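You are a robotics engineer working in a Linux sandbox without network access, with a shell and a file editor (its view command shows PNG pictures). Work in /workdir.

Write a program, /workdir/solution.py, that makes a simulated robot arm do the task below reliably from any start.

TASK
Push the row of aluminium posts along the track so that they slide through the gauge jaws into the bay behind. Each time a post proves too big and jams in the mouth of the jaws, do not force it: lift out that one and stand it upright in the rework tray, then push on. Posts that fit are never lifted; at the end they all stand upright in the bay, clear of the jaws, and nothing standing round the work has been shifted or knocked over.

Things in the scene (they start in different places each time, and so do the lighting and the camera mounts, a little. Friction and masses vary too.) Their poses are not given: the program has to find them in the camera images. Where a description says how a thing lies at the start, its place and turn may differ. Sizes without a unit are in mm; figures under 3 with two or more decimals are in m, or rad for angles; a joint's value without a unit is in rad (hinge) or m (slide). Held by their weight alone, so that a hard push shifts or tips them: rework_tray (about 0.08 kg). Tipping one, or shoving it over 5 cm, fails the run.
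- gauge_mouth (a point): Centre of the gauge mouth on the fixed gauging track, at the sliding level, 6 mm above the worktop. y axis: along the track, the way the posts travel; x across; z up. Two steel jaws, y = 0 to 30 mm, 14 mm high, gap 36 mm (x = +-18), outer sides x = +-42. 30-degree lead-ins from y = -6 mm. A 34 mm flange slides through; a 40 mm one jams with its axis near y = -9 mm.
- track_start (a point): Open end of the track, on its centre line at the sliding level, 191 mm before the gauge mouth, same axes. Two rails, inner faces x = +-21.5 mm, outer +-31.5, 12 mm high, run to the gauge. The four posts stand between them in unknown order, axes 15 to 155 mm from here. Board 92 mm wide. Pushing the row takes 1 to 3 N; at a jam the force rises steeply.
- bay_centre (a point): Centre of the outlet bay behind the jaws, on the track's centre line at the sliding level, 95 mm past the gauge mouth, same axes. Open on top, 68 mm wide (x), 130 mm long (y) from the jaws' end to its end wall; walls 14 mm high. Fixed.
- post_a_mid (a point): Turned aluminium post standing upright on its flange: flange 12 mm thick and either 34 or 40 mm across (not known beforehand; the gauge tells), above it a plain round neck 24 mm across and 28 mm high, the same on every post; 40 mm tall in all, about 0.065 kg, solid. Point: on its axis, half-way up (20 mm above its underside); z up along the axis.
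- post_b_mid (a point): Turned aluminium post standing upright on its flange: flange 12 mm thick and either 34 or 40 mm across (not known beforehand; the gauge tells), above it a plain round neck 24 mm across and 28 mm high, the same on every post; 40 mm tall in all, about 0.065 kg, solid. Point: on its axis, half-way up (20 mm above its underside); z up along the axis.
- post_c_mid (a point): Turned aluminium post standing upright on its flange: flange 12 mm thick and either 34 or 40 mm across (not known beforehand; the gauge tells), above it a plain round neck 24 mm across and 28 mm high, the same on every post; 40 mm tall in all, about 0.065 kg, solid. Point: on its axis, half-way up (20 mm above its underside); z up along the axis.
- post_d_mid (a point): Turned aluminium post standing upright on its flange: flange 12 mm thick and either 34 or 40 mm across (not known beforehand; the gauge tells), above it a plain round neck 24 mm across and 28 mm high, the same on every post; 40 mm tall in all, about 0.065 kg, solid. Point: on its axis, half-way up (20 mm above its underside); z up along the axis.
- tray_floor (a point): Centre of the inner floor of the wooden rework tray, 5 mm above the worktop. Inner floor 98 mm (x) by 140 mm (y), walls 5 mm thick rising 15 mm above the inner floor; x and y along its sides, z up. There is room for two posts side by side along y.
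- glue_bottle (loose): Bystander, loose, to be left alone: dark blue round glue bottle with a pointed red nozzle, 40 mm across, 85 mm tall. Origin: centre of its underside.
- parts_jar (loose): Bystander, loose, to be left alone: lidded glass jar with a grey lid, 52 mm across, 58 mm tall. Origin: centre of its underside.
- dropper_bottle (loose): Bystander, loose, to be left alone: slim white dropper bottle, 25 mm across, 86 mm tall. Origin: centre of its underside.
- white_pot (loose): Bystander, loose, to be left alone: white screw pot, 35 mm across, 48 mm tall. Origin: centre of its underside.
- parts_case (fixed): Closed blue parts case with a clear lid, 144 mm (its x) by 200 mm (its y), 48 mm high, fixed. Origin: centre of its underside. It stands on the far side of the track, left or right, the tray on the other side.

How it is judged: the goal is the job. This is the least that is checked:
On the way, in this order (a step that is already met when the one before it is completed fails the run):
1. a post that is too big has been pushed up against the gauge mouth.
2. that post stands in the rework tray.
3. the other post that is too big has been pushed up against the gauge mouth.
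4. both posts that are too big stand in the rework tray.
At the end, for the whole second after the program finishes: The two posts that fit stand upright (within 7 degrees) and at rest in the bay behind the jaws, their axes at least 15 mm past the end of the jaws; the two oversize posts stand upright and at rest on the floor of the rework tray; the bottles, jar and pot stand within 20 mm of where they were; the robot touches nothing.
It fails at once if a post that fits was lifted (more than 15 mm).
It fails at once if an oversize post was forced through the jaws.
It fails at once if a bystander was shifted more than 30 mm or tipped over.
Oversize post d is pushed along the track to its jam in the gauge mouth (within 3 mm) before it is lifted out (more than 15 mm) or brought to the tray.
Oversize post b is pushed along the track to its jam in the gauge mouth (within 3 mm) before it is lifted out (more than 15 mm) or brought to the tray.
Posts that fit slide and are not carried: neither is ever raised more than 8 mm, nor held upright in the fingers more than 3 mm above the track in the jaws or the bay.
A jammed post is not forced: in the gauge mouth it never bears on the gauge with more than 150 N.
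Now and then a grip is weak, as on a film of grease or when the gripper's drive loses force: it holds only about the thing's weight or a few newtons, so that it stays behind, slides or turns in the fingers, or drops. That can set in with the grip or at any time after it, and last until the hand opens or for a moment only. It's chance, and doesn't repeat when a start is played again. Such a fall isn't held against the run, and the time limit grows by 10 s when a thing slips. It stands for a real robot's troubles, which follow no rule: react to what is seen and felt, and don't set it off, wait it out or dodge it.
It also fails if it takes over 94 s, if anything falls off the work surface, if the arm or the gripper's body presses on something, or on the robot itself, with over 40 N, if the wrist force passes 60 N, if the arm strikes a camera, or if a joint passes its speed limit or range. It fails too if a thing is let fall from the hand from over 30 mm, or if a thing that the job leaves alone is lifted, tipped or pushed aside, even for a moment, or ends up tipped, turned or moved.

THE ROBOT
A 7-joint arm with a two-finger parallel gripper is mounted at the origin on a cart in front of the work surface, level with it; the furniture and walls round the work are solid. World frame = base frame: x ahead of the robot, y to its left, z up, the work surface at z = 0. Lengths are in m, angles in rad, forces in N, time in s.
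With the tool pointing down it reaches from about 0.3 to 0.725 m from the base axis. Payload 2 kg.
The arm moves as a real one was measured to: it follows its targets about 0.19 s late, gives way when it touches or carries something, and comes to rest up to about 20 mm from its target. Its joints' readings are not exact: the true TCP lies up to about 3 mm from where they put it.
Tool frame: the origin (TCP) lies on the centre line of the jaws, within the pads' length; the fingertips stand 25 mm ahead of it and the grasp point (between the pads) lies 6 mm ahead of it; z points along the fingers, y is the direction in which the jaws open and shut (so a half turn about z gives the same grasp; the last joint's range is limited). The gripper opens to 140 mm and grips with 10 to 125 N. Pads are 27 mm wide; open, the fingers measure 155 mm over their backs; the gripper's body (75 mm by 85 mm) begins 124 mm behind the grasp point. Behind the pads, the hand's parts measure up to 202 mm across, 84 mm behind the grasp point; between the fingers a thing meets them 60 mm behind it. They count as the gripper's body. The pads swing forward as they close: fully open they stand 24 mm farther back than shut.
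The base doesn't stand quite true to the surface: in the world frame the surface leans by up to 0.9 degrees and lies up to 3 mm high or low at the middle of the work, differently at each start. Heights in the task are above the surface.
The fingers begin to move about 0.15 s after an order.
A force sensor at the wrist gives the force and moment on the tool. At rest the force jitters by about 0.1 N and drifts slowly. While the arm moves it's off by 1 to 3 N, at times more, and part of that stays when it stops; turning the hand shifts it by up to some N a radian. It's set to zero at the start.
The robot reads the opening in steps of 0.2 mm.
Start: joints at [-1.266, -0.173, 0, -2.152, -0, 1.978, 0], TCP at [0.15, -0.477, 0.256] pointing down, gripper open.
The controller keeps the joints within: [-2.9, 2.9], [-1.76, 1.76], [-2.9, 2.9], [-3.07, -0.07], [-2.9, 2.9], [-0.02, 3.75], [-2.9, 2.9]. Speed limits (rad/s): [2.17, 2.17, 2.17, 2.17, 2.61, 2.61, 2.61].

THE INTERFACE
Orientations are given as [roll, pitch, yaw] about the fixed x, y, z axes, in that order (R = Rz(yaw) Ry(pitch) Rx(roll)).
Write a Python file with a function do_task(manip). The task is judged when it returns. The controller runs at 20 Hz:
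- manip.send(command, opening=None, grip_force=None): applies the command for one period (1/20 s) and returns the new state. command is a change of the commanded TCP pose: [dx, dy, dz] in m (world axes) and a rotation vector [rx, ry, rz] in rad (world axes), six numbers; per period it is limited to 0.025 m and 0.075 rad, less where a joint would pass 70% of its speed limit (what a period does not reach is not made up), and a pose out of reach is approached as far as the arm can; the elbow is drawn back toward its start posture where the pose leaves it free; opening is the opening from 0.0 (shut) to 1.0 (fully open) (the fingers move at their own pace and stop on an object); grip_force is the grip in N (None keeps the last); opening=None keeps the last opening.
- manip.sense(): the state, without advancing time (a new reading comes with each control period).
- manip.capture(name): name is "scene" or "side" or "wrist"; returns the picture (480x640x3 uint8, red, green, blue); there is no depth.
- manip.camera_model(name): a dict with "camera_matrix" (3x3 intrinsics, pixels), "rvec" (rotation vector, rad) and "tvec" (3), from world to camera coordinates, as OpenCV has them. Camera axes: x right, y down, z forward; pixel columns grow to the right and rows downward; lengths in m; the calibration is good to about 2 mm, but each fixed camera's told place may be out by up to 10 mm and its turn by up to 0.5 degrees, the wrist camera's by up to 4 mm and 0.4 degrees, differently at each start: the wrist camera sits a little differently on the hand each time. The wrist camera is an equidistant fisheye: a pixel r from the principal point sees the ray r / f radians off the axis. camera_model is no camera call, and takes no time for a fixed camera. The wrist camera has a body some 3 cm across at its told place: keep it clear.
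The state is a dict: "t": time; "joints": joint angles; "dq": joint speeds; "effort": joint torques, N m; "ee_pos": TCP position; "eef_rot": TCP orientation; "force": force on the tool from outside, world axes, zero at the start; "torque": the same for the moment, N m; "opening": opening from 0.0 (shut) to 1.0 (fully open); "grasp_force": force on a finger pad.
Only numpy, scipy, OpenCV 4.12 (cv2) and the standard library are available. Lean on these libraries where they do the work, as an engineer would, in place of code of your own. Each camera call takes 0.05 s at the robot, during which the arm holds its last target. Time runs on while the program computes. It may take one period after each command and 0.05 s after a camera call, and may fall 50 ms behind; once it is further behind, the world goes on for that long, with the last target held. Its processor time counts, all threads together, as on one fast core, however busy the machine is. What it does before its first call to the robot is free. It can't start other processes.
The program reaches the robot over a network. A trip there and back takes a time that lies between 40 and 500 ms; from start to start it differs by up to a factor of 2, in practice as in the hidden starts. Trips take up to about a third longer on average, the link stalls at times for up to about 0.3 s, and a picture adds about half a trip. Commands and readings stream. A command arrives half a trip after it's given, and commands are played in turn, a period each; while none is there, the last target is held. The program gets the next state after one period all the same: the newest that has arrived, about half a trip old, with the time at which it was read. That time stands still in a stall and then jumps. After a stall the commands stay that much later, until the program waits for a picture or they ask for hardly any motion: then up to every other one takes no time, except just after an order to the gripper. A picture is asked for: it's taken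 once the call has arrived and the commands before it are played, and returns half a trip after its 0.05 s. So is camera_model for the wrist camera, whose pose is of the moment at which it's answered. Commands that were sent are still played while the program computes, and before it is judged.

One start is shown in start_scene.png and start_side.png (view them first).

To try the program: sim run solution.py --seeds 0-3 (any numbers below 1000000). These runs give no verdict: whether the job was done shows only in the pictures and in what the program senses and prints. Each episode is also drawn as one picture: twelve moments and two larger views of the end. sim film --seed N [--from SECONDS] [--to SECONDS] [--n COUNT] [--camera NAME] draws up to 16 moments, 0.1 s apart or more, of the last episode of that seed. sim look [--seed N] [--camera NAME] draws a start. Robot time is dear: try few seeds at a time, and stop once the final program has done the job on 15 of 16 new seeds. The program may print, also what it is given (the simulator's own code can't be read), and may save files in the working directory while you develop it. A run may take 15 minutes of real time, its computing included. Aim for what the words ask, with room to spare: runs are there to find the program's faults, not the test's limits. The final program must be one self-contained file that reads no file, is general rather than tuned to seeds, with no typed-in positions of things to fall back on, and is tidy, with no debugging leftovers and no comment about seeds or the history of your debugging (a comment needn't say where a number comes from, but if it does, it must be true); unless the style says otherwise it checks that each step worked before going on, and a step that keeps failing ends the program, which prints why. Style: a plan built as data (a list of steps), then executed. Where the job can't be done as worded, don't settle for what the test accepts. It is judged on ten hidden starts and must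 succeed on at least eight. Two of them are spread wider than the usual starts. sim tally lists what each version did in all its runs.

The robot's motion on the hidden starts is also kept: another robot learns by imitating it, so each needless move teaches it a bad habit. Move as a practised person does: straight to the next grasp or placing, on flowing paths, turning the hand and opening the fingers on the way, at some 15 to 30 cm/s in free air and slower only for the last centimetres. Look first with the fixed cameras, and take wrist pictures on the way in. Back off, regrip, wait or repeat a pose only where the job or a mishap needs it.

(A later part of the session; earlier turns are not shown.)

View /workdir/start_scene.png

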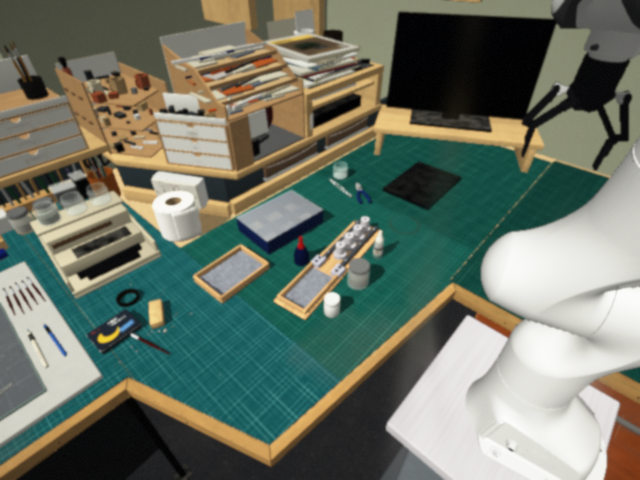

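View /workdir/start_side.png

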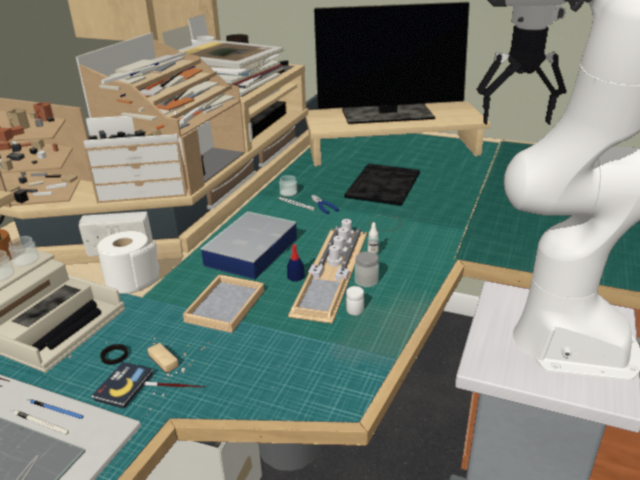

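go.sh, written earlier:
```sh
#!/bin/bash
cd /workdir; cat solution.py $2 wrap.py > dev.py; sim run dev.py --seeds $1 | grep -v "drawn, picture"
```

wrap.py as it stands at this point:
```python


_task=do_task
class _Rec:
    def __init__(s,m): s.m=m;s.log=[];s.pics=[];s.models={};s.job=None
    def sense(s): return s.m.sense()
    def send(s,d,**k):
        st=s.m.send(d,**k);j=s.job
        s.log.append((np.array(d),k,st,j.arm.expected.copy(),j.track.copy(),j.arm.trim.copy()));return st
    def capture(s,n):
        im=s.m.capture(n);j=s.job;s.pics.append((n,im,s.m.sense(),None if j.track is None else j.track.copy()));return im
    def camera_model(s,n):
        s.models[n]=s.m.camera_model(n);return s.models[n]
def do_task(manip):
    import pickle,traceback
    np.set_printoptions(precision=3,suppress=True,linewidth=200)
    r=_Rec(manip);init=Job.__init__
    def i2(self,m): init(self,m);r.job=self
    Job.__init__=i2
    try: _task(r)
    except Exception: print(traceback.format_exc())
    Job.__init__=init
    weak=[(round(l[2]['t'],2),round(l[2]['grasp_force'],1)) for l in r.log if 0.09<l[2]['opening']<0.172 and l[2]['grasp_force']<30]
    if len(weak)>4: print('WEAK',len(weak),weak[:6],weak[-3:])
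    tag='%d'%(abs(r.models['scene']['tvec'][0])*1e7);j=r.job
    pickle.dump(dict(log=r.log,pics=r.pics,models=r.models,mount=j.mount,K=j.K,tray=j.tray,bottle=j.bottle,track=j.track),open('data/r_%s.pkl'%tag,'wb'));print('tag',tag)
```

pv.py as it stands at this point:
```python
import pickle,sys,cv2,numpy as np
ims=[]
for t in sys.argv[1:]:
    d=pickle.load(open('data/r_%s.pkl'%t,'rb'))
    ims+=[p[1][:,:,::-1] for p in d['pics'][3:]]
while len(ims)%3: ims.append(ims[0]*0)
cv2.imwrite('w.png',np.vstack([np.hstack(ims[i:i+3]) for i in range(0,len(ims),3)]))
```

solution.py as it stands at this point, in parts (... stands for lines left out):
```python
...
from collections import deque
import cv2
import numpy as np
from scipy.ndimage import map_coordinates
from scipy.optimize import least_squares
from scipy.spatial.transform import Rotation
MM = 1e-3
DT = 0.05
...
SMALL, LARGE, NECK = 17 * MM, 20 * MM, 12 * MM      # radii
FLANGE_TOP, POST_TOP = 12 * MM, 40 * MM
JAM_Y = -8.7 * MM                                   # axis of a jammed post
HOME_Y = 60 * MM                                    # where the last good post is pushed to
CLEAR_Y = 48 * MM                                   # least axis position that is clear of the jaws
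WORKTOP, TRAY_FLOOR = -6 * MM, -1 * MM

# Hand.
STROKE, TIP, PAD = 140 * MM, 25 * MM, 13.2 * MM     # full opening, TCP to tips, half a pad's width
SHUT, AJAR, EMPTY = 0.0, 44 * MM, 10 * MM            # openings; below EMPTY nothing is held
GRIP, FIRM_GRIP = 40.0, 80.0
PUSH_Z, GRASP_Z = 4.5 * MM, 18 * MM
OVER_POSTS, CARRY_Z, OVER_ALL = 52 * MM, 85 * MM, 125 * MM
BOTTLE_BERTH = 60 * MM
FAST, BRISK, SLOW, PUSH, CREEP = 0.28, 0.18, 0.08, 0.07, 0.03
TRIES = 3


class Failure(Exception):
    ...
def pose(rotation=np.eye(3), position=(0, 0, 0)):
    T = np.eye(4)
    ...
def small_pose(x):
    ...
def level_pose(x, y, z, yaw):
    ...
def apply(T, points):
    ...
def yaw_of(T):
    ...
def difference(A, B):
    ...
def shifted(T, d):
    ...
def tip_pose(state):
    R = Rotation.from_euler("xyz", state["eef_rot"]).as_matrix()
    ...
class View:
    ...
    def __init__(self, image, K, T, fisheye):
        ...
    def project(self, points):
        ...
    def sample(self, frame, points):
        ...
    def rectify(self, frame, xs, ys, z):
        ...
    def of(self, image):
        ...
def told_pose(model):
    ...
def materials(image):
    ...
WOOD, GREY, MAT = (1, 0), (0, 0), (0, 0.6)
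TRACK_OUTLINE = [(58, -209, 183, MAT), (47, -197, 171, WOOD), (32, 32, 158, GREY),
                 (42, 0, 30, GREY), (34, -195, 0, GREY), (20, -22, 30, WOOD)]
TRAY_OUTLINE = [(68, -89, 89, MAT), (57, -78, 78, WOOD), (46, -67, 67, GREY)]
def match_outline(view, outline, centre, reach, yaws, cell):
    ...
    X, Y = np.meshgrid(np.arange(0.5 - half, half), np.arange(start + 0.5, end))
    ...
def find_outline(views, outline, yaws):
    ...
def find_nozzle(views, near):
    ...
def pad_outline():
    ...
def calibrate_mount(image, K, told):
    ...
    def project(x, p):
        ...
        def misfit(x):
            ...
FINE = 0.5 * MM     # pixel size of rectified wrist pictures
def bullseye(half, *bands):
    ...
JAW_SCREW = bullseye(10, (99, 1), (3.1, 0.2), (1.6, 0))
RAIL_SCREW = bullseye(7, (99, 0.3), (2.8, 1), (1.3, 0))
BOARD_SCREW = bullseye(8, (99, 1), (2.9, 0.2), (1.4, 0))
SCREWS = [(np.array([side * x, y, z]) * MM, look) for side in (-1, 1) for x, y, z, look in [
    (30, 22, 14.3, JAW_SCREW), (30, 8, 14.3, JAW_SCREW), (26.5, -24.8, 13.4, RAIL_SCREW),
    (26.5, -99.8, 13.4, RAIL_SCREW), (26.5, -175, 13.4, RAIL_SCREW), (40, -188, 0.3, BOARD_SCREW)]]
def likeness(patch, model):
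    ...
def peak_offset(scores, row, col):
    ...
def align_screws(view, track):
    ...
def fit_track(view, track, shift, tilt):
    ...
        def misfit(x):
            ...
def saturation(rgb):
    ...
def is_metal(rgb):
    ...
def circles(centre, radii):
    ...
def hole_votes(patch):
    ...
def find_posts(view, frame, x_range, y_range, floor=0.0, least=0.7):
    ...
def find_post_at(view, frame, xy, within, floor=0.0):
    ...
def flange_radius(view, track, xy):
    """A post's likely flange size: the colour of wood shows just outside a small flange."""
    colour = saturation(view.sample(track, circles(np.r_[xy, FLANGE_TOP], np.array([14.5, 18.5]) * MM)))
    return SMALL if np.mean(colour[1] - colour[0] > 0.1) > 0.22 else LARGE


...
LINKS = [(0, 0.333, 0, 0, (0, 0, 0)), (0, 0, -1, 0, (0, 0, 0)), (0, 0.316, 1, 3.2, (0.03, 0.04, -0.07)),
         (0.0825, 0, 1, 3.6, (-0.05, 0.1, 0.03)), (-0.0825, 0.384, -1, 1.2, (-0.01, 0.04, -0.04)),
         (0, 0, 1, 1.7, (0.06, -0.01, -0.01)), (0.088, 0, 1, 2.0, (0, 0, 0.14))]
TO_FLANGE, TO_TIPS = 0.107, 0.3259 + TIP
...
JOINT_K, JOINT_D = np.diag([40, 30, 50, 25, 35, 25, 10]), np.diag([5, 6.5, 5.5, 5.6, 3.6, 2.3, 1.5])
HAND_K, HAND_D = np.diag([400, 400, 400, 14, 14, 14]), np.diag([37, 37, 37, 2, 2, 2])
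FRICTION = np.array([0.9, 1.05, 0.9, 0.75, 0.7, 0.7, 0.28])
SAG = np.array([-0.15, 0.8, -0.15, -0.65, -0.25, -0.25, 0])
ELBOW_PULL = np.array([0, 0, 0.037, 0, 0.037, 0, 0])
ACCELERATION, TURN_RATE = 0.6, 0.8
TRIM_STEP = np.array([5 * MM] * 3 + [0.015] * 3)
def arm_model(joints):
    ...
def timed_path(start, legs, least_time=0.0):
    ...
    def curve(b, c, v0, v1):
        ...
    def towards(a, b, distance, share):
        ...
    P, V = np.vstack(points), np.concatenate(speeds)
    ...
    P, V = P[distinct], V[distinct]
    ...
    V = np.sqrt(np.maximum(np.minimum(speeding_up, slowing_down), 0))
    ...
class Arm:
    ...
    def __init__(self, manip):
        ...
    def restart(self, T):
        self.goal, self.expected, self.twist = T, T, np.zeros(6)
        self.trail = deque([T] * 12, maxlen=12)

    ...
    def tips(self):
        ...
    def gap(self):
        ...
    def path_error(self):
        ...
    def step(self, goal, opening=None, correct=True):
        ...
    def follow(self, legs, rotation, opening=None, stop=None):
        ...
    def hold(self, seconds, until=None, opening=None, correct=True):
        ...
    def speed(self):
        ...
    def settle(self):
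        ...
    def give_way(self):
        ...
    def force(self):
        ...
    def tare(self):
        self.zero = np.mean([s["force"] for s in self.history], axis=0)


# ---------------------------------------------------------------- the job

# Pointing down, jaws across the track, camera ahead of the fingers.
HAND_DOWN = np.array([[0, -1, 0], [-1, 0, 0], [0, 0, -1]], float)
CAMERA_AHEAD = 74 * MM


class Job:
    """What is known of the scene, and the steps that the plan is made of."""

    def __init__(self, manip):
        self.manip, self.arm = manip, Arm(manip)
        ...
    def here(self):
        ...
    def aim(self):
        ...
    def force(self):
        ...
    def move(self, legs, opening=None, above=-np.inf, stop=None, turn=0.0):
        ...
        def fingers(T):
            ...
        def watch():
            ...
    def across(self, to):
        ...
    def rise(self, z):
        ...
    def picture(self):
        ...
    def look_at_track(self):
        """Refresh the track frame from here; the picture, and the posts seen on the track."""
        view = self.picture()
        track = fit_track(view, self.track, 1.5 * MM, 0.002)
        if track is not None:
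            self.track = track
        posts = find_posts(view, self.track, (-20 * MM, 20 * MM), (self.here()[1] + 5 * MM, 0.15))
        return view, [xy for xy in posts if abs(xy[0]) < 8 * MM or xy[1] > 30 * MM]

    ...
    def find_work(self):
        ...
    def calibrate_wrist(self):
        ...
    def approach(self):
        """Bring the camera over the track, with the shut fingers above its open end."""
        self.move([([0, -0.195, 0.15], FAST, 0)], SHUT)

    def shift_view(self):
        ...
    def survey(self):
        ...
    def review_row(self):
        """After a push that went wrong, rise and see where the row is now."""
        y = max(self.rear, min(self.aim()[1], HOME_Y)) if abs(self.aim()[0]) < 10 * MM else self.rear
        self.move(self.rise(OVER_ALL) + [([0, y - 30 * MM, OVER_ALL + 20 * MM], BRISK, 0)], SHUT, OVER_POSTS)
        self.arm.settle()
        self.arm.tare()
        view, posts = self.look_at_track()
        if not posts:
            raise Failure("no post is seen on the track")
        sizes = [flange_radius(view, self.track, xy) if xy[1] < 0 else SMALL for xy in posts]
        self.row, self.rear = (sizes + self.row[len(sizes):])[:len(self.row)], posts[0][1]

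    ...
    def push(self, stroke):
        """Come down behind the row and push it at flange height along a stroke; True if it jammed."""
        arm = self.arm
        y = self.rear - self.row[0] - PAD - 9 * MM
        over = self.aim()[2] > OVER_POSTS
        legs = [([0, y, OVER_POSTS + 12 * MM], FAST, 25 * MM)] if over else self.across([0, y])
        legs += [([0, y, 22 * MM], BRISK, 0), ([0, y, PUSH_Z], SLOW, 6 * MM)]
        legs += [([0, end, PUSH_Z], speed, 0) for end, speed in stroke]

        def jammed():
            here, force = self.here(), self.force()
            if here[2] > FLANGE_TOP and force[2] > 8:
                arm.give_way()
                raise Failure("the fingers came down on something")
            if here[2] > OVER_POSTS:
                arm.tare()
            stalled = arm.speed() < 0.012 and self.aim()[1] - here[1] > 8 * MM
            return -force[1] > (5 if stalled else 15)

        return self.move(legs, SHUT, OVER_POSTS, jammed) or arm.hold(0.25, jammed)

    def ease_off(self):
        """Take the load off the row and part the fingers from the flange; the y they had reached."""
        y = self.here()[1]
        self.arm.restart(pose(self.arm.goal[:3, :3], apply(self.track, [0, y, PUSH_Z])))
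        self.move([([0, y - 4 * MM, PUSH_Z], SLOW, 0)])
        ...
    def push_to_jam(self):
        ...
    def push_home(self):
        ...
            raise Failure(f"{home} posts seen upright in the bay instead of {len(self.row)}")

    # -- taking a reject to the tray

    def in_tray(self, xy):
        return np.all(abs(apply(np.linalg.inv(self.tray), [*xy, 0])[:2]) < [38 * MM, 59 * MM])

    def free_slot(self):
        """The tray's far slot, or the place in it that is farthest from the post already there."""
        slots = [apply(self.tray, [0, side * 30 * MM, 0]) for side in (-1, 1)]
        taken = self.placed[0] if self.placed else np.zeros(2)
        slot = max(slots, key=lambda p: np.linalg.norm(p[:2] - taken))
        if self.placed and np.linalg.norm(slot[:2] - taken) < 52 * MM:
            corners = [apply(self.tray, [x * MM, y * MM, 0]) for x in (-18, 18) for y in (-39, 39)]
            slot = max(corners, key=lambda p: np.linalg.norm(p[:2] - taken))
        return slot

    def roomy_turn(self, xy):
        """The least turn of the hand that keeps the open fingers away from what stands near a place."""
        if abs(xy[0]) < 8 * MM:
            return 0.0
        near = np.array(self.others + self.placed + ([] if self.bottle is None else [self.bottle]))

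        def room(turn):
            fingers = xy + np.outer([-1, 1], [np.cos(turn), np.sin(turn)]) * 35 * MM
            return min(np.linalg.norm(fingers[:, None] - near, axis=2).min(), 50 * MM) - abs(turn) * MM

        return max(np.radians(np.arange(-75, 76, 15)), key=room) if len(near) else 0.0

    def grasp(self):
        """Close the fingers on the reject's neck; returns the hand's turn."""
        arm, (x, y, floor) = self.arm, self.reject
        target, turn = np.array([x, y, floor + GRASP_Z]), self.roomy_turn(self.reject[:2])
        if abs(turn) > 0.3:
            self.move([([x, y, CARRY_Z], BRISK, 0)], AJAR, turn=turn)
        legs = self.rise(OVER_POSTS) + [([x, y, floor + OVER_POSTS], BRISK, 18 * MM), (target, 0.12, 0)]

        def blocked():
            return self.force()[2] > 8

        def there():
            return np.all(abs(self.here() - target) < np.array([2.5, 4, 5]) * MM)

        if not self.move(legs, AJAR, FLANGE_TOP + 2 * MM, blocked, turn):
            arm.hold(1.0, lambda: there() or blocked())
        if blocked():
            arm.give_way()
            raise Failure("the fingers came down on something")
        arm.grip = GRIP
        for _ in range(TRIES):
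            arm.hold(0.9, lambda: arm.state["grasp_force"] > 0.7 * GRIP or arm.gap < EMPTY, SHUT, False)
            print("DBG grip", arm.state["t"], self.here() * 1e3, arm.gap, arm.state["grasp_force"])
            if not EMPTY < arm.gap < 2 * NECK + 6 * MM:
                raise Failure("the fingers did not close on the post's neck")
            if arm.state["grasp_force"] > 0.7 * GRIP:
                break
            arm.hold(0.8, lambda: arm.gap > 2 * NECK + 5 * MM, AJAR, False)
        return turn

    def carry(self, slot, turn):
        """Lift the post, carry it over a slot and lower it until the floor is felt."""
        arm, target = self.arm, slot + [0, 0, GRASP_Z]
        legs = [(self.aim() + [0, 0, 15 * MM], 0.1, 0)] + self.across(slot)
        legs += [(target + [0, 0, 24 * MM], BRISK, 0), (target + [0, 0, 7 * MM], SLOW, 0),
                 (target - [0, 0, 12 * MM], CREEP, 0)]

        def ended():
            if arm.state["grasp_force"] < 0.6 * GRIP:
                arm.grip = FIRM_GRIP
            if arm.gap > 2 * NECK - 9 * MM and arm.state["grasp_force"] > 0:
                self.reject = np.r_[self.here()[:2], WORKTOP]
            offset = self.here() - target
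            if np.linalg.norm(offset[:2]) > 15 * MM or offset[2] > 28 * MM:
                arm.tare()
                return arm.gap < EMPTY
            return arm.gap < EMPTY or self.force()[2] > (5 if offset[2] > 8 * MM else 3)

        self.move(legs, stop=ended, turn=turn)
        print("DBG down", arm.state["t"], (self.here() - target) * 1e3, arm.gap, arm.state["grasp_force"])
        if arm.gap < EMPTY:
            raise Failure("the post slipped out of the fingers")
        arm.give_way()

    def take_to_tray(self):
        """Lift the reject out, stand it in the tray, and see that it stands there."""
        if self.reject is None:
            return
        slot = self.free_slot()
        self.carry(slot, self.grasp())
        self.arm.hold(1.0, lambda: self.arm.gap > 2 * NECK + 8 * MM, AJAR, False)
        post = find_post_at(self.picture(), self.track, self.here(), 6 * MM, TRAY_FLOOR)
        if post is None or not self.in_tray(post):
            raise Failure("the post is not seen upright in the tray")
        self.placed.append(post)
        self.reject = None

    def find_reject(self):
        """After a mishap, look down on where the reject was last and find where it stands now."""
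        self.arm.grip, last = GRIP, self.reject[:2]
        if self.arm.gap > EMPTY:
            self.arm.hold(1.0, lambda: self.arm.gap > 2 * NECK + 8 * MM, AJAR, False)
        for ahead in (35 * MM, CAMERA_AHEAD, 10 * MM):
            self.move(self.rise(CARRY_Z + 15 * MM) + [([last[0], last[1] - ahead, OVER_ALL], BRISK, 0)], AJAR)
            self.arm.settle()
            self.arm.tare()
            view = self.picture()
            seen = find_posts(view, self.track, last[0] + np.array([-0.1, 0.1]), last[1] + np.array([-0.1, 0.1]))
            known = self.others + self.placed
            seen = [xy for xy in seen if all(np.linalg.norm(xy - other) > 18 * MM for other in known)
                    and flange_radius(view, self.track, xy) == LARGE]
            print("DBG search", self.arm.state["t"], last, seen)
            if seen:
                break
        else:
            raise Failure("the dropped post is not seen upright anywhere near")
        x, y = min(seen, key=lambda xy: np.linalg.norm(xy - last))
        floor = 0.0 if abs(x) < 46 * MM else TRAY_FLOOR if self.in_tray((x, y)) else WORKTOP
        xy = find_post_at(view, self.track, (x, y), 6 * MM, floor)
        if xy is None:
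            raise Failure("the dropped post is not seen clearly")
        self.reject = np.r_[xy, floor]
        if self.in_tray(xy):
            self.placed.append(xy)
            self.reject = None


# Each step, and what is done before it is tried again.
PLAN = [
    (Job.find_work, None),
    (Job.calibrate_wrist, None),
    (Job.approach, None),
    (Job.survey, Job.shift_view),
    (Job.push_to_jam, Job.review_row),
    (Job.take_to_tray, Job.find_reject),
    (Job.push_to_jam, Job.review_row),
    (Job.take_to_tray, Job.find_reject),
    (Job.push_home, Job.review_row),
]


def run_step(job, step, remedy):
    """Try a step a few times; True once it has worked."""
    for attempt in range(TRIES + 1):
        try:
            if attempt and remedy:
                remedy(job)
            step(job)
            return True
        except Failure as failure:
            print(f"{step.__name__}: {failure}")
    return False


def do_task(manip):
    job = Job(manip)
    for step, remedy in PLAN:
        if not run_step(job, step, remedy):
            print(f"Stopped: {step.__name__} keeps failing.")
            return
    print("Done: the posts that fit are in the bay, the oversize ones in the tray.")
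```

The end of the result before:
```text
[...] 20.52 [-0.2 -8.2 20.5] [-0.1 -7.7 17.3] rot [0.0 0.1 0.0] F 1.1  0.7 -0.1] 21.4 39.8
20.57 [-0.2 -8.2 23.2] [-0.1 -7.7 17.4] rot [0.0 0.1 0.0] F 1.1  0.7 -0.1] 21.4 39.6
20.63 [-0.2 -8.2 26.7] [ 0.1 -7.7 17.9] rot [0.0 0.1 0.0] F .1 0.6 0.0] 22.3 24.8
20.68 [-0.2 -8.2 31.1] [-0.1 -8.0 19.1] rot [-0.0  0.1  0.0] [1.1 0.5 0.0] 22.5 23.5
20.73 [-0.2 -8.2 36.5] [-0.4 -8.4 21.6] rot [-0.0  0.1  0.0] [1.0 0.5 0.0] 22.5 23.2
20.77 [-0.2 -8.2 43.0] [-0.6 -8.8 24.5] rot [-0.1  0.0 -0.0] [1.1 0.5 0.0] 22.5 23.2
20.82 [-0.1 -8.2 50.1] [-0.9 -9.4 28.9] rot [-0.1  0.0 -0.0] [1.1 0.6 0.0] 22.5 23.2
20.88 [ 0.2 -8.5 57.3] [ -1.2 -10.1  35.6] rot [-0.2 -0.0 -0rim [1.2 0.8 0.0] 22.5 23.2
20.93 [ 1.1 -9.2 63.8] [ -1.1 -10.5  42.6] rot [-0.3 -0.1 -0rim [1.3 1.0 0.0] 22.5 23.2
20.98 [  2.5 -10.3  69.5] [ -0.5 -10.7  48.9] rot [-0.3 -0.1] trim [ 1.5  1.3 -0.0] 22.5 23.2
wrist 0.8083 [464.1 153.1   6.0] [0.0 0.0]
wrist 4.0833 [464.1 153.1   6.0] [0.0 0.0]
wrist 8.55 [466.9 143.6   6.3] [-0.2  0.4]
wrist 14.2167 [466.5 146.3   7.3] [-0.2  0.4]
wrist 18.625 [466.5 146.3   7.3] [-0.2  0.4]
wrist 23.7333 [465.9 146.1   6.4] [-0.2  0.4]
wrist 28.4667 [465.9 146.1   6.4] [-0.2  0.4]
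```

```bash
cd /workdir; python - <<'E'
s=open('solution.py').read()
s=s.replace("deque([T] * 12, maxlen=12)","deque([T] * 16, maxlen=16)")
s=s.replace("""        self.move(legs, stop=ended, turn=turn)
""","""        if not self.move(legs, stop=ended, turn=turn):
            arm.hold(0.8, ended)
""")
s=s.replace("""        return self.move(legs, SHUT, OVER_POSTS, jammed) or arm.hold(0.25, jammed)
""","""        if not self.move(legs, SHUT, OVER_POSTS, jammed):
            arm.hold(0.8, lambda: jammed() or self.aim()[1] - self.here()[1] < 7 * MM)
        return jammed()
""")
s=s.replace("> 0.1) > 0.22 else","> 0.1) > 0.4 else")
open('solution.py','w').write(s)
s=open('wrap.py').read()
s=s.replace("and l[2]['grasp_force']<30]","and 1<l[2]['grasp_force']<30]").replace("len(weak)>4","len(weak)>2")
open('wrap.py','w').write(s)
E
cat > drop.py <<'E'

_carry=Job.carry
def _c(job,slot,turn):
    import os
    job._n=getattr(job,'_n',0)+1
    if getattr(job,'_done',None)==len(job.placed): return _carry(job,slot,turn)
    job._done=len(job.placed)
    rng=np.random.default_rng(int(abs(job.tray[0,3])*1e8)+job._done);k0=int(rng.integers(0,42));n=[0]
    send=job.manip.send
    def s2(d,opening=None,grip_force=None):
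        n[0]+=1
        if k0<=n[0]<k0+5: opening=27/140
        if n[0]>=k0+5: opening=0
        if n[0]==k0+5: print('DROP at step',k0,job.here()*1e3)
        return send(d,opening=opening,grip_force=grip_force)
    job.manip.send=s2
    try: _carry(job,slot,turn)
    finally: job.manip.send=send
Job.carry=_c
E
./go.sh 16-21 drop.py | grep -v "DBG grip\|  printed\|DBG jam\|DBG posts"
```

```text
seed 16: ran (42.13 s, 0.43 s of it while the program computed)
  peaks (forces smoothed over 0.04 s; joint_speed as a share of its limit): {'wrist_N': 12.94, 'joint_speed': 0.62}
    DROP at step 7 [-0.381 -8.601 20.78 ]
    DBG down 10.575 [-229.101  224.609   57.735] 0.008735999999999999 0.0
    take_to_tray: the post slipped out of the fingers
    DBG search 11.975 [-0.    -0.009] []
    DBG search 13.375 [-0.    -0.009] [array([-0.   , -0.001]), array([0.027, 0.018])]
    DBG down 18.4 [ 1.998 -1.146  3.156] 0.021632 42.17662004657541
    take_to_tray: the post is not seen upright in the tray
    DBG search 20.3333 [ 0.238 -0.241] [array([ 0.238, -0.251])]
    DROP at step 27 [ 128.723 -108.669   85.418]
    DBG down 28.3583 [-32.337  24.839  68.903] 0.006656 0.0
    take_to_tray: the post slipped out of the fingers
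    DBG search 29.9583 [ 0.118 -0.099] [array([ 0.18 , -0.119])]
    DBG down 33.8833 [2.355 0.435 3.293] 0.021216 41.29534374922514
    DBG bay [[2.1, 58.5], [-5.4, 91.9]]
    Done: the posts that fit are in the bay, the oversize ones in the tray.
    WEAK 3 [(15.25, 8.8), (26.46, 9.5), (31.74, 2.2)] [(15.25, 8.8), (26.46, 9.5), (31.74, 2.2)]
    tag 3112785
seed 17: ran (45.65 s, 0.41 s of it while the program computed)
  peaks (forces smoothed over 0.04 s; joint_speed as a share of its limit): {'wrist_N': 13.11, 'joint_speed': 0.44}
    DROP at step 33 [121.758 155.584  83.146]
    DBG down 11.4333 [-0.705 -3.634 41.327] 0.004575999999999999 0.0
    take_to_tray: the post slipped out of the fingers
    DBG search 13.0417 [0.122 0.156] [array([0.196, 0.172])]
    DBG down 16.7 [42.74  -0.987 37.575] 0.000832 0.0
    take_to_tray: the post slipped out of the fingers
    DBG search 17.9 [0.195 0.17 ] [array([0.195, 0.172])]
    DBG down 22.625 [2.224 0.931 0.936] 0.021632 40.791766410693526
    DROP at step 5 [-1.097 -9.465 17.439]
    DBG down 31.2667 [-151.36  -120.511   54.368] 0.000416 0.0
    take_to_tray: the post slipped out of the fingers
    DBG search 32.7667 [ 0.001 -0.009] [array([-0.002, -0.011])]
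    DBG down 37.4583 [2.017 0.666 2.089] 0.021424 41.01445164531469
    DBG bay [[1.0, 58.7], [-6.5, 91.7]]
    Done: the posts that fit are in the bay, the oversize ones in the tray.
    WEAK 13 [(11.09, 24.1), (16.11, 19.4), (16.16, 3.9), (16.2, 3.1), (16.26, 2.8), (16.31, 2.7)] [(16.56, 1.6), (16.61, 2.0), (34.51, 27.1)]
    tag 3397011
seed 18: ran (36.37 s, 0.32 s of it while the program computed)
  peaks (forces smoothed over 0.04 s; joint_speed as a share of its limit): {'wrist_N': 11.29, 'joint_speed': 0.54}
    DROP at step 8 [ -0.229 -10.331  38.467]
    DBG down 11.0333 [-229.091 -188.911   63.215] 0.004575999999999999 0.0
    take_to_tray: the post slipped out of the fingers
    DBG search 12.4833 [-0.   -0.01] [array([-0.01 , -0.017]), array([0.027, 0.02 ])]
    DBG down 18.1083 [0.987 0.681 8.29 ] 0.024544 35.657741725444794
    DROP at step 38 [231.76  118.939  81.389]
    DBG down 27.7917 [-3.204 -0.746 39.058] 0.006656 0.0
    take_to_tray: the post slipped out of the fingers
    DBG search 29.3417 [0.226 0.113] [array([0.256, 0.132])]
    DBG bay [[-1.4, 60.8], [-0.9, 93.9]]
    Done: the posts that fit are in the bay, the oversize ones in the tray.
    tag 3340946
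seed 19: ran (25.17 s, 0.37 s of it while the program computed)
  peaks (forces smoothed over 0.04 s; joint_speed as a share of its limit): {'wrist_N': 12.09, 'joint_speed': 0.56}
    DROP at step 31 [152.718 124.414  84.945]
    DBG down 12.1417 [-1.691 -5.503 46.941] 0.0014559999999999998 0.0
    take_to_tray: the post slipped out of the fingers
    DBG search 13.8833 [0.153 0.124] []
    DBG search 15.15 [0.153 0.124] []
    DBG search 16.5417 [0.153 0.124] []
    take_to_tray: the dropped post is not seen upright anywhere near
    DBG search 17.625 [0.153 0.124] []
    DBG search 18.8083 [0.153 0.124] []
    DBG search 20.125 [0.153 0.124] []
    take_to_tray: the dropped post is not seen upright anywhere near
    DBG search 21.2 [0.153 0.124] []
    DBG search 22.3333 [0.153 0.124] []
    DBG search 23.65 [0.153 0.124] []
    take_to_tray: the dropped post is not seen upright anywhere near
    Stopped: take_to_tray keeps failing.
    tag 3166258
seed 20: ran (23.06 s, 0.33 s of it while the program computed)
  peaks (forces smoothed over 0.04 s; joint_speed as a share of its limit): {'wrist_N': 8.74, 'joint_speed': 0.29}
    DROP at step 22 [23.966 68.218 86.014]
    DBG down 10.9667 [ -66.659 -127.524   69.466] 0.008735999999999999 0.0
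    take_to_tray: the post slipped out of the fingers
    DBG search 12.9167 [0.019 0.057] [array([-0.029,  0.026]), array([0.036, 0.099])]
    take_to_tray: the fingers did not close on the post's neck
    DBG search 16.1667 [0.036 0.099] [array([0.036, 0.098])]
    take_to_tray: the fingers did not close on the post's neck
    DBG search 19.2583 [0.036 0.098] []
    DBG search 20.35 [0.036 0.098] []
    DBG search 21.5917 [0.036 0.098] []
    take_to_tray: the dropped post is not seen upright anywhere near
    Stopped: take_to_tray keeps failing.
    tag 3261499
seed 21: ran (31.37 s, 0.4 s of it while the program computed)
  peaks (forces smoothed over 0.04 s; joint_speed as a share of its limit): {'wrist_N': 11.89, 'joint_speed': 0.54}
    DROP at step 38 [148.907 179.687  73.491]
    DBG down 12.0083 [ 5.153 -1.239 23.707] 0.010816 3.0723819747800007
    take_to_tray: the post is not seen upright in the tray
    DBG search 14.1083 [0.16  0.184] [array([0.186, 0.185])]
    DROP at step 33 [137.942 117.549  82.334]
    DBG down 23.375 [-0.39  -2.568 34.949] 0.002704 0.0
    take_to_tray: the post slipped out of the fingers
    DBG search 24.925 [0.138 0.118] [array([0.173, 0.119])]
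    DBG bay [[-0.4, 58.3], [-2.5, 92.1]]
    Done: the posts that fit are in the bay, the oversize ones in the tray.
    tag 3214135
6 run
```

```bash
cd /workdir; cat > pv2.py <<'E'
import pickle,sys,cv2,numpy as np
ims=[]
for a in sys.argv[1:]:
    t,tt=a.split(':');d=pickle.load(open('data/r_%s.pkl'%t,'rb'))
    p=min(d['pics'],key=lambda p:abs(p[2]['t']-float(tt)));im=p[1][:,:,::-1].copy();cv2.putText(im,a,(5,470),0,.7,(0,255,255),2);ims.append(im)
while len(ims)%3: ims.append(ims[0]*0)
cv2.imwrite('w.png',np.vstack([np.hstack(ims[i:i+3]) for i in range(0,len(ims),3)]))
E
python pv2.py 3112785:12 3112785:13.4 3112785:19 3112785:20.3 3112785:30 3397011:13 3340946:12.5 3340946:29.3 3166258:13.9 3261499:12.9 3261499:19.3 3214135:14.1
```

View /workdir/w.png

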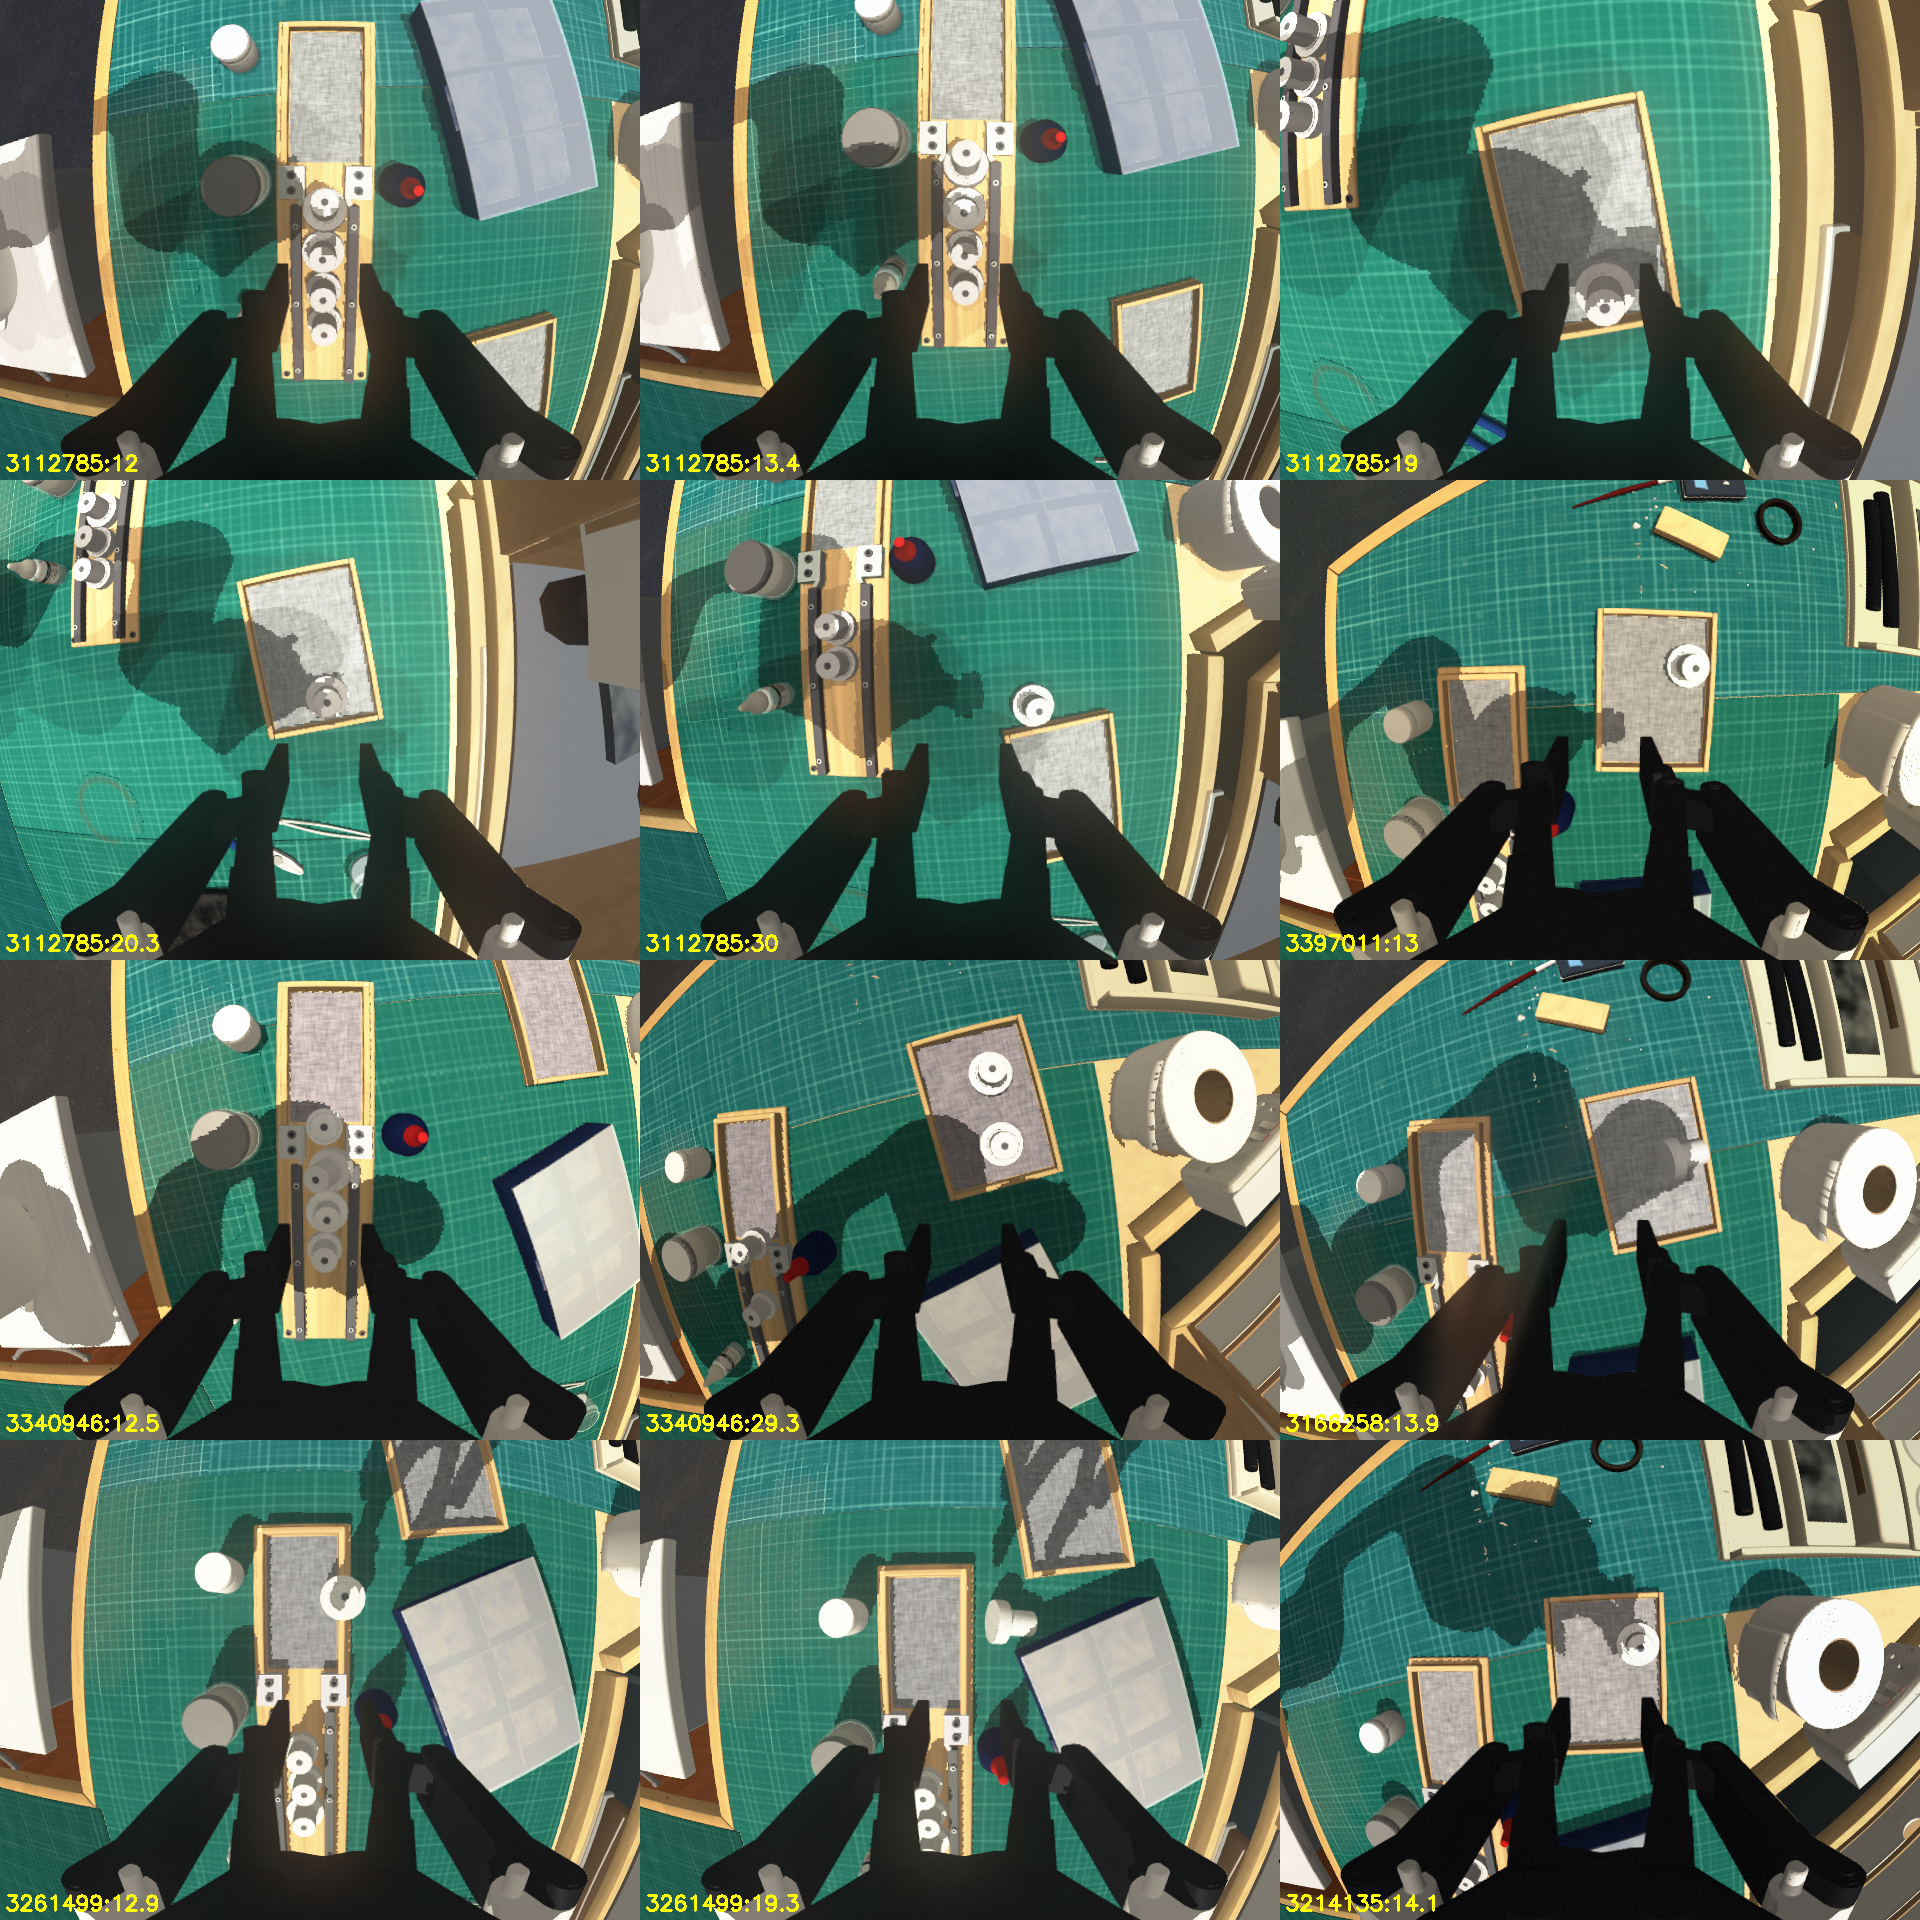

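```bash
cd /workdir; python - <<'E'
s=open('solution.py').read()
s=s.replace("(self.here()[1] + 5 * MM, 0.15))","(-0.19, 0.15))")
s=s.replace("""        y = max(self.rear, min(self.aim()[1], HOME_Y)) if abs(self.aim()[0]) < 10 * MM else self.rear
        self.move(self.rise(OVER_ALL) + [([0, y - 30 * MM, OVER_ALL + 20 * MM], BRISK, 0)], SHUT, OVER_POSTS)
""","""        y = self.aim()[1] - 20 * MM if abs(self.aim()[0]) < 10 * MM else self.rear - 60 * MM
        self.move(self.rise(OVER_ALL) + [([0, y, LOOK_Z], BRISK, 0)], SHUT, OVER_POSTS)
""")
s=s.replace("OVER_POSTS, CARRY_Z, OVER_ALL = 52 * MM, 85 * MM, 125 * MM","OVER_POSTS, CARRY_Z, OVER_ALL, LOOK_Z = 52 * MM, 85 * MM, 125 * MM, 150 * MM")
s=s.replace("[0, -0.195, 0.15]","[0, -0.195, LOOK_Z]")
a=s.index("    def free_slot");b=s.index("# Each step, and")
s=s[:a]+'''    def free_slot(self):
        """One of the tray's two slots: the far one first, then the one beside it."""
        taken = self.placed[0] if self.placed else np.zeros(2)
        slots = [apply(self.tray, [0, side * 30 * MM, 0]) for side in (-1, 1)]
        return max(slots, key=lambda slot: np.linalg.norm(slot[:2] - taken))

    def roomy_turn(self, xy):
        """The least turn of the hand that keeps the open fingers away from what stands near a place."""
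        near = np.array(self.others + self.placed + ([] if self.bottle is None else [self.bottle]))

        def room(turn):
            fingers = xy + np.outer([-1, 1], [np.cos(turn), np.sin(turn)]) * 35 * MM
            return min(np.linalg.norm(fingers[:, None] - near, axis=2).min(), 45 * MM) - abs(turn) * MM

        return 0.0 if abs(xy[0]) < 15 * MM else max(np.radians(np.arange(-75, 76, 15)), key=room)

    def open_fingers(self):
        self.arm.grip, held = GRIP, self.arm.gap
        self.arm.hold(1.0, lambda: self.arm.gap > min(held + 9 * MM, AJAR - MM), AJAR, correct=False)

    def reach_neck(self, target, turn):
        """Bring the open fingers down on either side of the reject's neck."""
        if abs(turn) > 0.3:
            self.move([([*target[:2], CARRY_Z], BRISK, 0)], AJAR, turn=turn)
        legs = self.rise(OVER_POSTS) + [([*target[:2], OVER_POSTS], BRISK, 18 * MM), (target, 0.12, 0)]

        def blocked():
            return self.force()[2] > 8

        def there():
            return np.all(abs(self.here() - target) < np.array([2.5, 4, 5]) * MM)

        if not self.move(legs, AJAR, FLANGE_TOP + 2 * MM, blocked, turn):
            self.arm.hold(1.0, lambda: there() or blocked())
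        if blocked():
            self.arm.give_way()
            raise Failure("the fingers came down on something")

    def grip_neck(self, turn):
        """Close the fingers, and close them again if the grip is on the flange or feels weak."""
        arm = self.arm

        def firm():
            return arm.state["grasp_force"] > 0.7 * GRIP

        for tries_left in reversed(range(TRIES)):
            arm.hold(0.9, lambda: firm() or arm.gap < EMPTY, SHUT, correct=False)
            print("DBG grip", arm.state["t"], self.here() * 1e3, arm.gap, arm.state["grasp_force"])
            on_neck = arm.gap < 2 * NECK + 8 * MM
            if arm.gap < EMPTY or not (on_neck or tries_left):
                raise Failure("the fingers did not close on the post's neck")
            if on_neck and (firm() or not tries_left):
                return
            self.open_fingers()
            if not on_neck:
                self.move([(self.aim() + [0, 0, FLANGE_TOP], SLOW, 0)], turn=turn)

    def carry(self, target, turn):
        """Lift the post, carry it across and lower it until the tray's floor is felt."""
        arm = self.arm
        legs = [(self.aim() + [0, 0, 15 * MM], 0.1, 0)] + self.across(target)
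        legs += [(target + [0, 0, 24 * MM], BRISK, 0), (target + [0, 0, 7 * MM], SLOW, 0),
                 (target - [0, 0, 14 * MM], CREEP, 0)]

        def ended():
            here = self.here()
            if arm.gap < EMPTY:
                return True
            if arm.state["grasp_force"] > 0:
                self.reject[:2] = here[:2]
            if arm.state["grasp_force"] < 0.6 * GRIP:
                arm.grip = FIRM_GRIP
            height = here[2] - target[2]
            if np.linalg.norm(here[:2] - target[:2]) > 15 * MM or height > 26 * MM or self.aim()[2] > here[2]:
                arm.tare()
                return False
            return self.force()[2] > (5 if height > 8 * MM else 3)

        if not self.move(legs, stop=ended, turn=turn):
            arm.hold(0.8, ended)
        print("DBG down", arm.state["t"], (self.here() - target) * 1e3, arm.gap, arm.state["grasp_force"])
        if arm.gap < EMPTY:
            raise Failure("the post slipped out of the fingers")
        arm.give_way()

    def take_to_tray(self):
        """Lift the reject out, stand it in the tray, and see that it stands there."""
        x, y, floor = self.reject
        height = GRASP_Z if abs(x) < 15 * MM else GRASP_Z + 6 * MM     # off the track, clear of walls
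        turn = self.roomy_turn(self.reject[:2])
        self.reach_neck(np.array([x, y, floor + height]), turn)
        self.grip_neck(turn)
        self.carry(self.free_slot() + [0, 0, height], turn)
        self.open_fingers()
        post = find_post_at(self.picture(), self.track, self.here(), 12 * MM, TRAY_FLOOR)
        if post is None or not self.in_tray(post):
            raise Failure("the post is not seen upright in the tray")
        self.placed.append(post)

    def is_stray(self, view, xy):
        """Whether a post that was seen is the reject, and not another post or a screw head."""
        if any(np.linalg.norm(xy - other) < 18 * MM for other in self.others + self.placed):
            return False
        screws = view.project(apply(self.track, [p for p, _ in SCREWS]))
        if np.linalg.norm(screws - view.project(apply(self.track, [*xy, POST_TOP])), axis=1).min() < 3:
            return False
        at_mouth = np.linalg.norm(xy - [0, JAM_Y]) < 15 * MM
        return at_mouth or flange_radius(view, self.track, xy) == LARGE

    def find_reject(self):
        """After a mishap, look down on where the reject was last held and find where it stands now."""
        if self.arm.gap > EMPTY and self.arm.state["grasp_force"] > 1:
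            if self.here()[2] > OVER_POSTS:
                raise Failure("the way to the tray is blocked, and the post is too high to let go")
            self.open_fingers()
        self.arm.grip = GRIP
        last, span = (self.reject[:2] + self.aim()[:2]) / 2, np.array([-0.11, 0.11])
        for behind in (45 * MM, 100 * MM, 0):
            self.move(self.rise(CARRY_Z + 15 * MM) + [([last[0], last[1] - behind, OVER_ALL], BRISK, 0)], AJAR)
            self.arm.settle()
            self.arm.tare()
            view = self.picture()
            seen = find_posts(view, self.track, last[0] + span, last[1] + span)
            seen = [xy for xy in seen if self.is_stray(view, xy)]
            print("DBG search", self.arm.state["t"], last, seen)
            if seen:
                xy = min(seen, key=lambda xy: np.linalg.norm(xy - last))
                floor = 0.0 if abs(xy[0]) < 46 * MM else TRAY_FLOOR if self.in_tray(xy) else WORKTOP
                exact = find_post_at(view, self.track, xy, 4 * MM, floor)
                self.reject = np.r_[xy if exact is None else exact, floor]
                return
        raise Failure("the dropped post is not seen standing upright anywhere near")


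'''+s[b:]
a=s.index("def run_step")
s=s[:a]+'''def run_step(job, step, remedy):
    """Do a step, trying it again a few times if its check fails."""
    for _ in range(TRIES):
        try:
            return step(job)
        except Failure as failure:
            print(f"{step.__name__}: {failure}; trying again.")
        if remedy:
            remedy(job)
    return step(job)


def do_task(manip):
    job = Job(manip)
    for step, remedy in PLAN:
        try:
            run_step(job, step, remedy)
        except Failure as failure:
            print(f"Stopped at {step.__name__}: {failure}.")
            return
    print("Done: the posts that fit are in the bay, the oversize ones in the tray.")
'''
s=s.replace("CAMERA_AHEAD = 74 * MM\n","").replace("< [38 * MM, 59 * MM]","< [40 * MM, 60 * MM]")
open('solution.py','w').write(s)
s=open('drop.py').read().replace("rng.integers(0,42)","rng.integers(0,30)");open('drop.py','w').write(s)
E
cat > dbg.py <<'E'
from solution import *
import pickle
d=pickle.load(open('data/r_3112785.pkl','rb'));n,im,s,F=min(d['pics'],key=lambda p:abs(p[2]['t']-12))
v=View(im,d['K'],tip_pose(s)@d['mount'],True)
for xy in find_posts(v,F,(-.1,.1),(-.1,.1),least=.5): print(xy,flange_radius(v,F,xy))
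print(len(find_posts(v,F,(-.1,.1),(-.1,.1))))
E
python dbg.py; ./go.sh 22-26 drop.py | grep -v "  printed\|DBG jam\|DBG posts"
```

```text
[-0.00215835 -0.08707959] 0.017
[-0.00253077 -0.05014424] 0.02
[-0.00406264 -0.01413405] 0.02
2
seed 22: ran (24.37 s, 0.38 s of it while the program computed)
  peaks (forces smoothed over 0.04 s; joint_speed as a share of its limit): {'wrist_N': 12.52, 'joint_speed': 0.27}
    DBG grip 9.7583 [-1.34  -8.808 17.543] 0.021424 39.34261373709887
    DROP at step 13 [-0.305 -7.157 60.908]
    DBG down 11.0583 [-122.336 -269.708   69.3  ] 0.0014559999999999998 0.0
    take_to_tray: the post slipped out of the fingers; trying again.
    DBG search 12.65 [0.032 0.071] [array([-0.028,  0.029])]
    DBG grip 14.5667 [-28.158  27.424  23.424] 0.009151999999999999 0.0
    take_to_tray: the fingers did not close on the post's neck; trying again.
    DBG search 16.1167 [-0.028  0.028] [array([0.023, 0.023])]
    DBG grip 19.1 [23.545 24.185 23.996] 0.0029119999999999997 0.0
    take_to_tray: the fingers did not close on the post's neck; trying again.
    DBG search 21.1 [0.023 0.023] [array([-0.029,  0.024])]
    DBG grip 23.0167 [-28.604  24.066  23.311] 0.009151999999999999 0.0
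    Stopped at take_to_tray: the fingers did not close on the post's neck.
    tag 3165024
seed 23: ran (16.09 s, 0.37 s of it while the program computed)
  peaks (forces smoothed over 0.04 s; joint_speed as a share of its limit): {'wrist_N': 7.57, 'joint_speed': 0.33}
    DBG grip 9.3667 [ 0.224 -8.424 17.008] 0.022255999999999998 28.93808184468071
    DROP at step 13 [  8.094 -13.055  75.095]
    DBG down 10.5083 [-258.46   154.196   69.674] 0.006656 0.0
    take_to_tray: the post slipped out of the fingers; trying again.
    DBG search 11.6667 [ 0.057 -0.042] []
    DBG search 12.9917 [ 0.057 -0.042] []
    DBG search 14.6417 [ 0.057 -0.042] []
    Stopped at take_to_tray: the dropped post is not seen standing upright anywhere near.
    tag 3080860
seed 24: ran (15.17 s, 0.44 s of it while the program computed)
  peaks (forces smoothed over 0.04 s; joint_speed as a share of its limit): {'wrist_N': 9.48, 'joint_speed': 0.35}
    DBG grip 8.825 [-0.086 -9.022 16.143] 0.022255999999999998 28.91925189178437
    DROP at step 13 [  5.943 -15.733  75.017]
    DBG down 9.975 [-191.25   149.27    69.191] 0.004575999999999999 0.0
    take_to_tray: the post slipped out of the fingers; trying again.
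    DBG search 11.075 [ 0.047 -0.053] []
    DBG search 12.25 [ 0.047 -0.053] []
    DBG search 13.675 [ 0.047 -0.053] []
    Stopped at take_to_tray: the dropped post is not seen standing upright anywhere near.
    tag 3345134
seed 25: ran (35.68 s, 0.42 s of it while the program computed)
  peaks (forces smoothed over 0.04 s; joint_speed as a share of its limit): {'wrist_N': 10.1, 'joint_speed': 0.5}
    DBG grip 9.6333 [-0.645 -9.293 17.021] 0.021424 39.09179778769612
    DROP at step 3 [-0.55  -9.488 18.877]
    DBG down 10.2833 [-199.44   105.197   36.481] 0.006656 0.0
    take_to_tray: the post slipped out of the fingers; trying again.
    DBG search 11.3833 [ 0.005 -0.012] [array([-0.001, -0.011])]
    DBG grip 13.1167 [ -0.453 -10.203  17.49 ] 0.021424 39.957637432962656
    DBG down 15.8667 [2.259 1.538 0.784] 0.021424 40.453813802450895
    DBG grip 22.375 [-0.179 -7.174 16.936] 0.021424 39.18298730626702
    DROP at step 24 [111.316 -43.521  86.568]
    DBG down 24.075 [-17.387   1.427  62.361] 0.006656 0.0
    take_to_tray: the post slipped out of the fingers; trying again.
    DBG search 25.475 [ 0.144 -0.048] [array([ 0.176, -0.039])]
    DBG grip 27.3667 [177.773 -39.238  23.559] 0.021008 40.30223663896322
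    DBG down 29.3667 [ 1.013 -0.362  0.32 ] 0.021008 40.64573060721159
    DBG bay [[0.9, 57.5], [-3.9, 90.9]]
    Done: the posts that fit are in the bay, the oversize ones in the tray.
    WEAK 3 [(13.07, 1.9), (22.32, 5.2), (27.32, 1.7)] [(13.07, 1.9), (22.32, 5.2), (27.32, 1.7)]
    tag 3155168
seed 26: ran (24.43 s, 0.3 s of it while the program computed)
  peaks (forces smoothed over 0.04 s; joint_speed as a share of its limit): {'wrist_N': 12.65, 'joint_speed': 0.31}
    DBG grip 9.7 [-2.043 -9.699 17.037] 0.021424 40.48060754779726
    DROP at step 10 [  3.354 -10.054  56.924]
    DBG down 10.75 [-186.096  -59.106   68.37 ] 0.000832 0.0
    take_to_tray: the post slipped out of the fingers; trying again.
    DBG search 11.9583 [ 0.039 -0.026] [array([0.029, 0.02 ])]
    DBG grip 14.9 [28.817 18.969 23.784] 0.0029119999999999997 0.0
    take_to_tray: the fingers did not close on the post's neck; trying again.
    DBG search 16.7583 [0.029 0.019] [array([-0.029,  0.022])]
    DBG grip 18.6167 [-28.254  22.813  23.057] 0.001664 0.0
    take_to_tray: the fingers did not close on the post's neck; trying again.
    DBG search 20.1167 [-0.029  0.022] [array([0.022, 0.022])]
    DBG grip 23.0667 [21.41  23.124 23.969] 0.001664 0.0
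    Stopped at take_to_tray: the fingers did not close on the post's neck.
    tag 3245531
5 run
```

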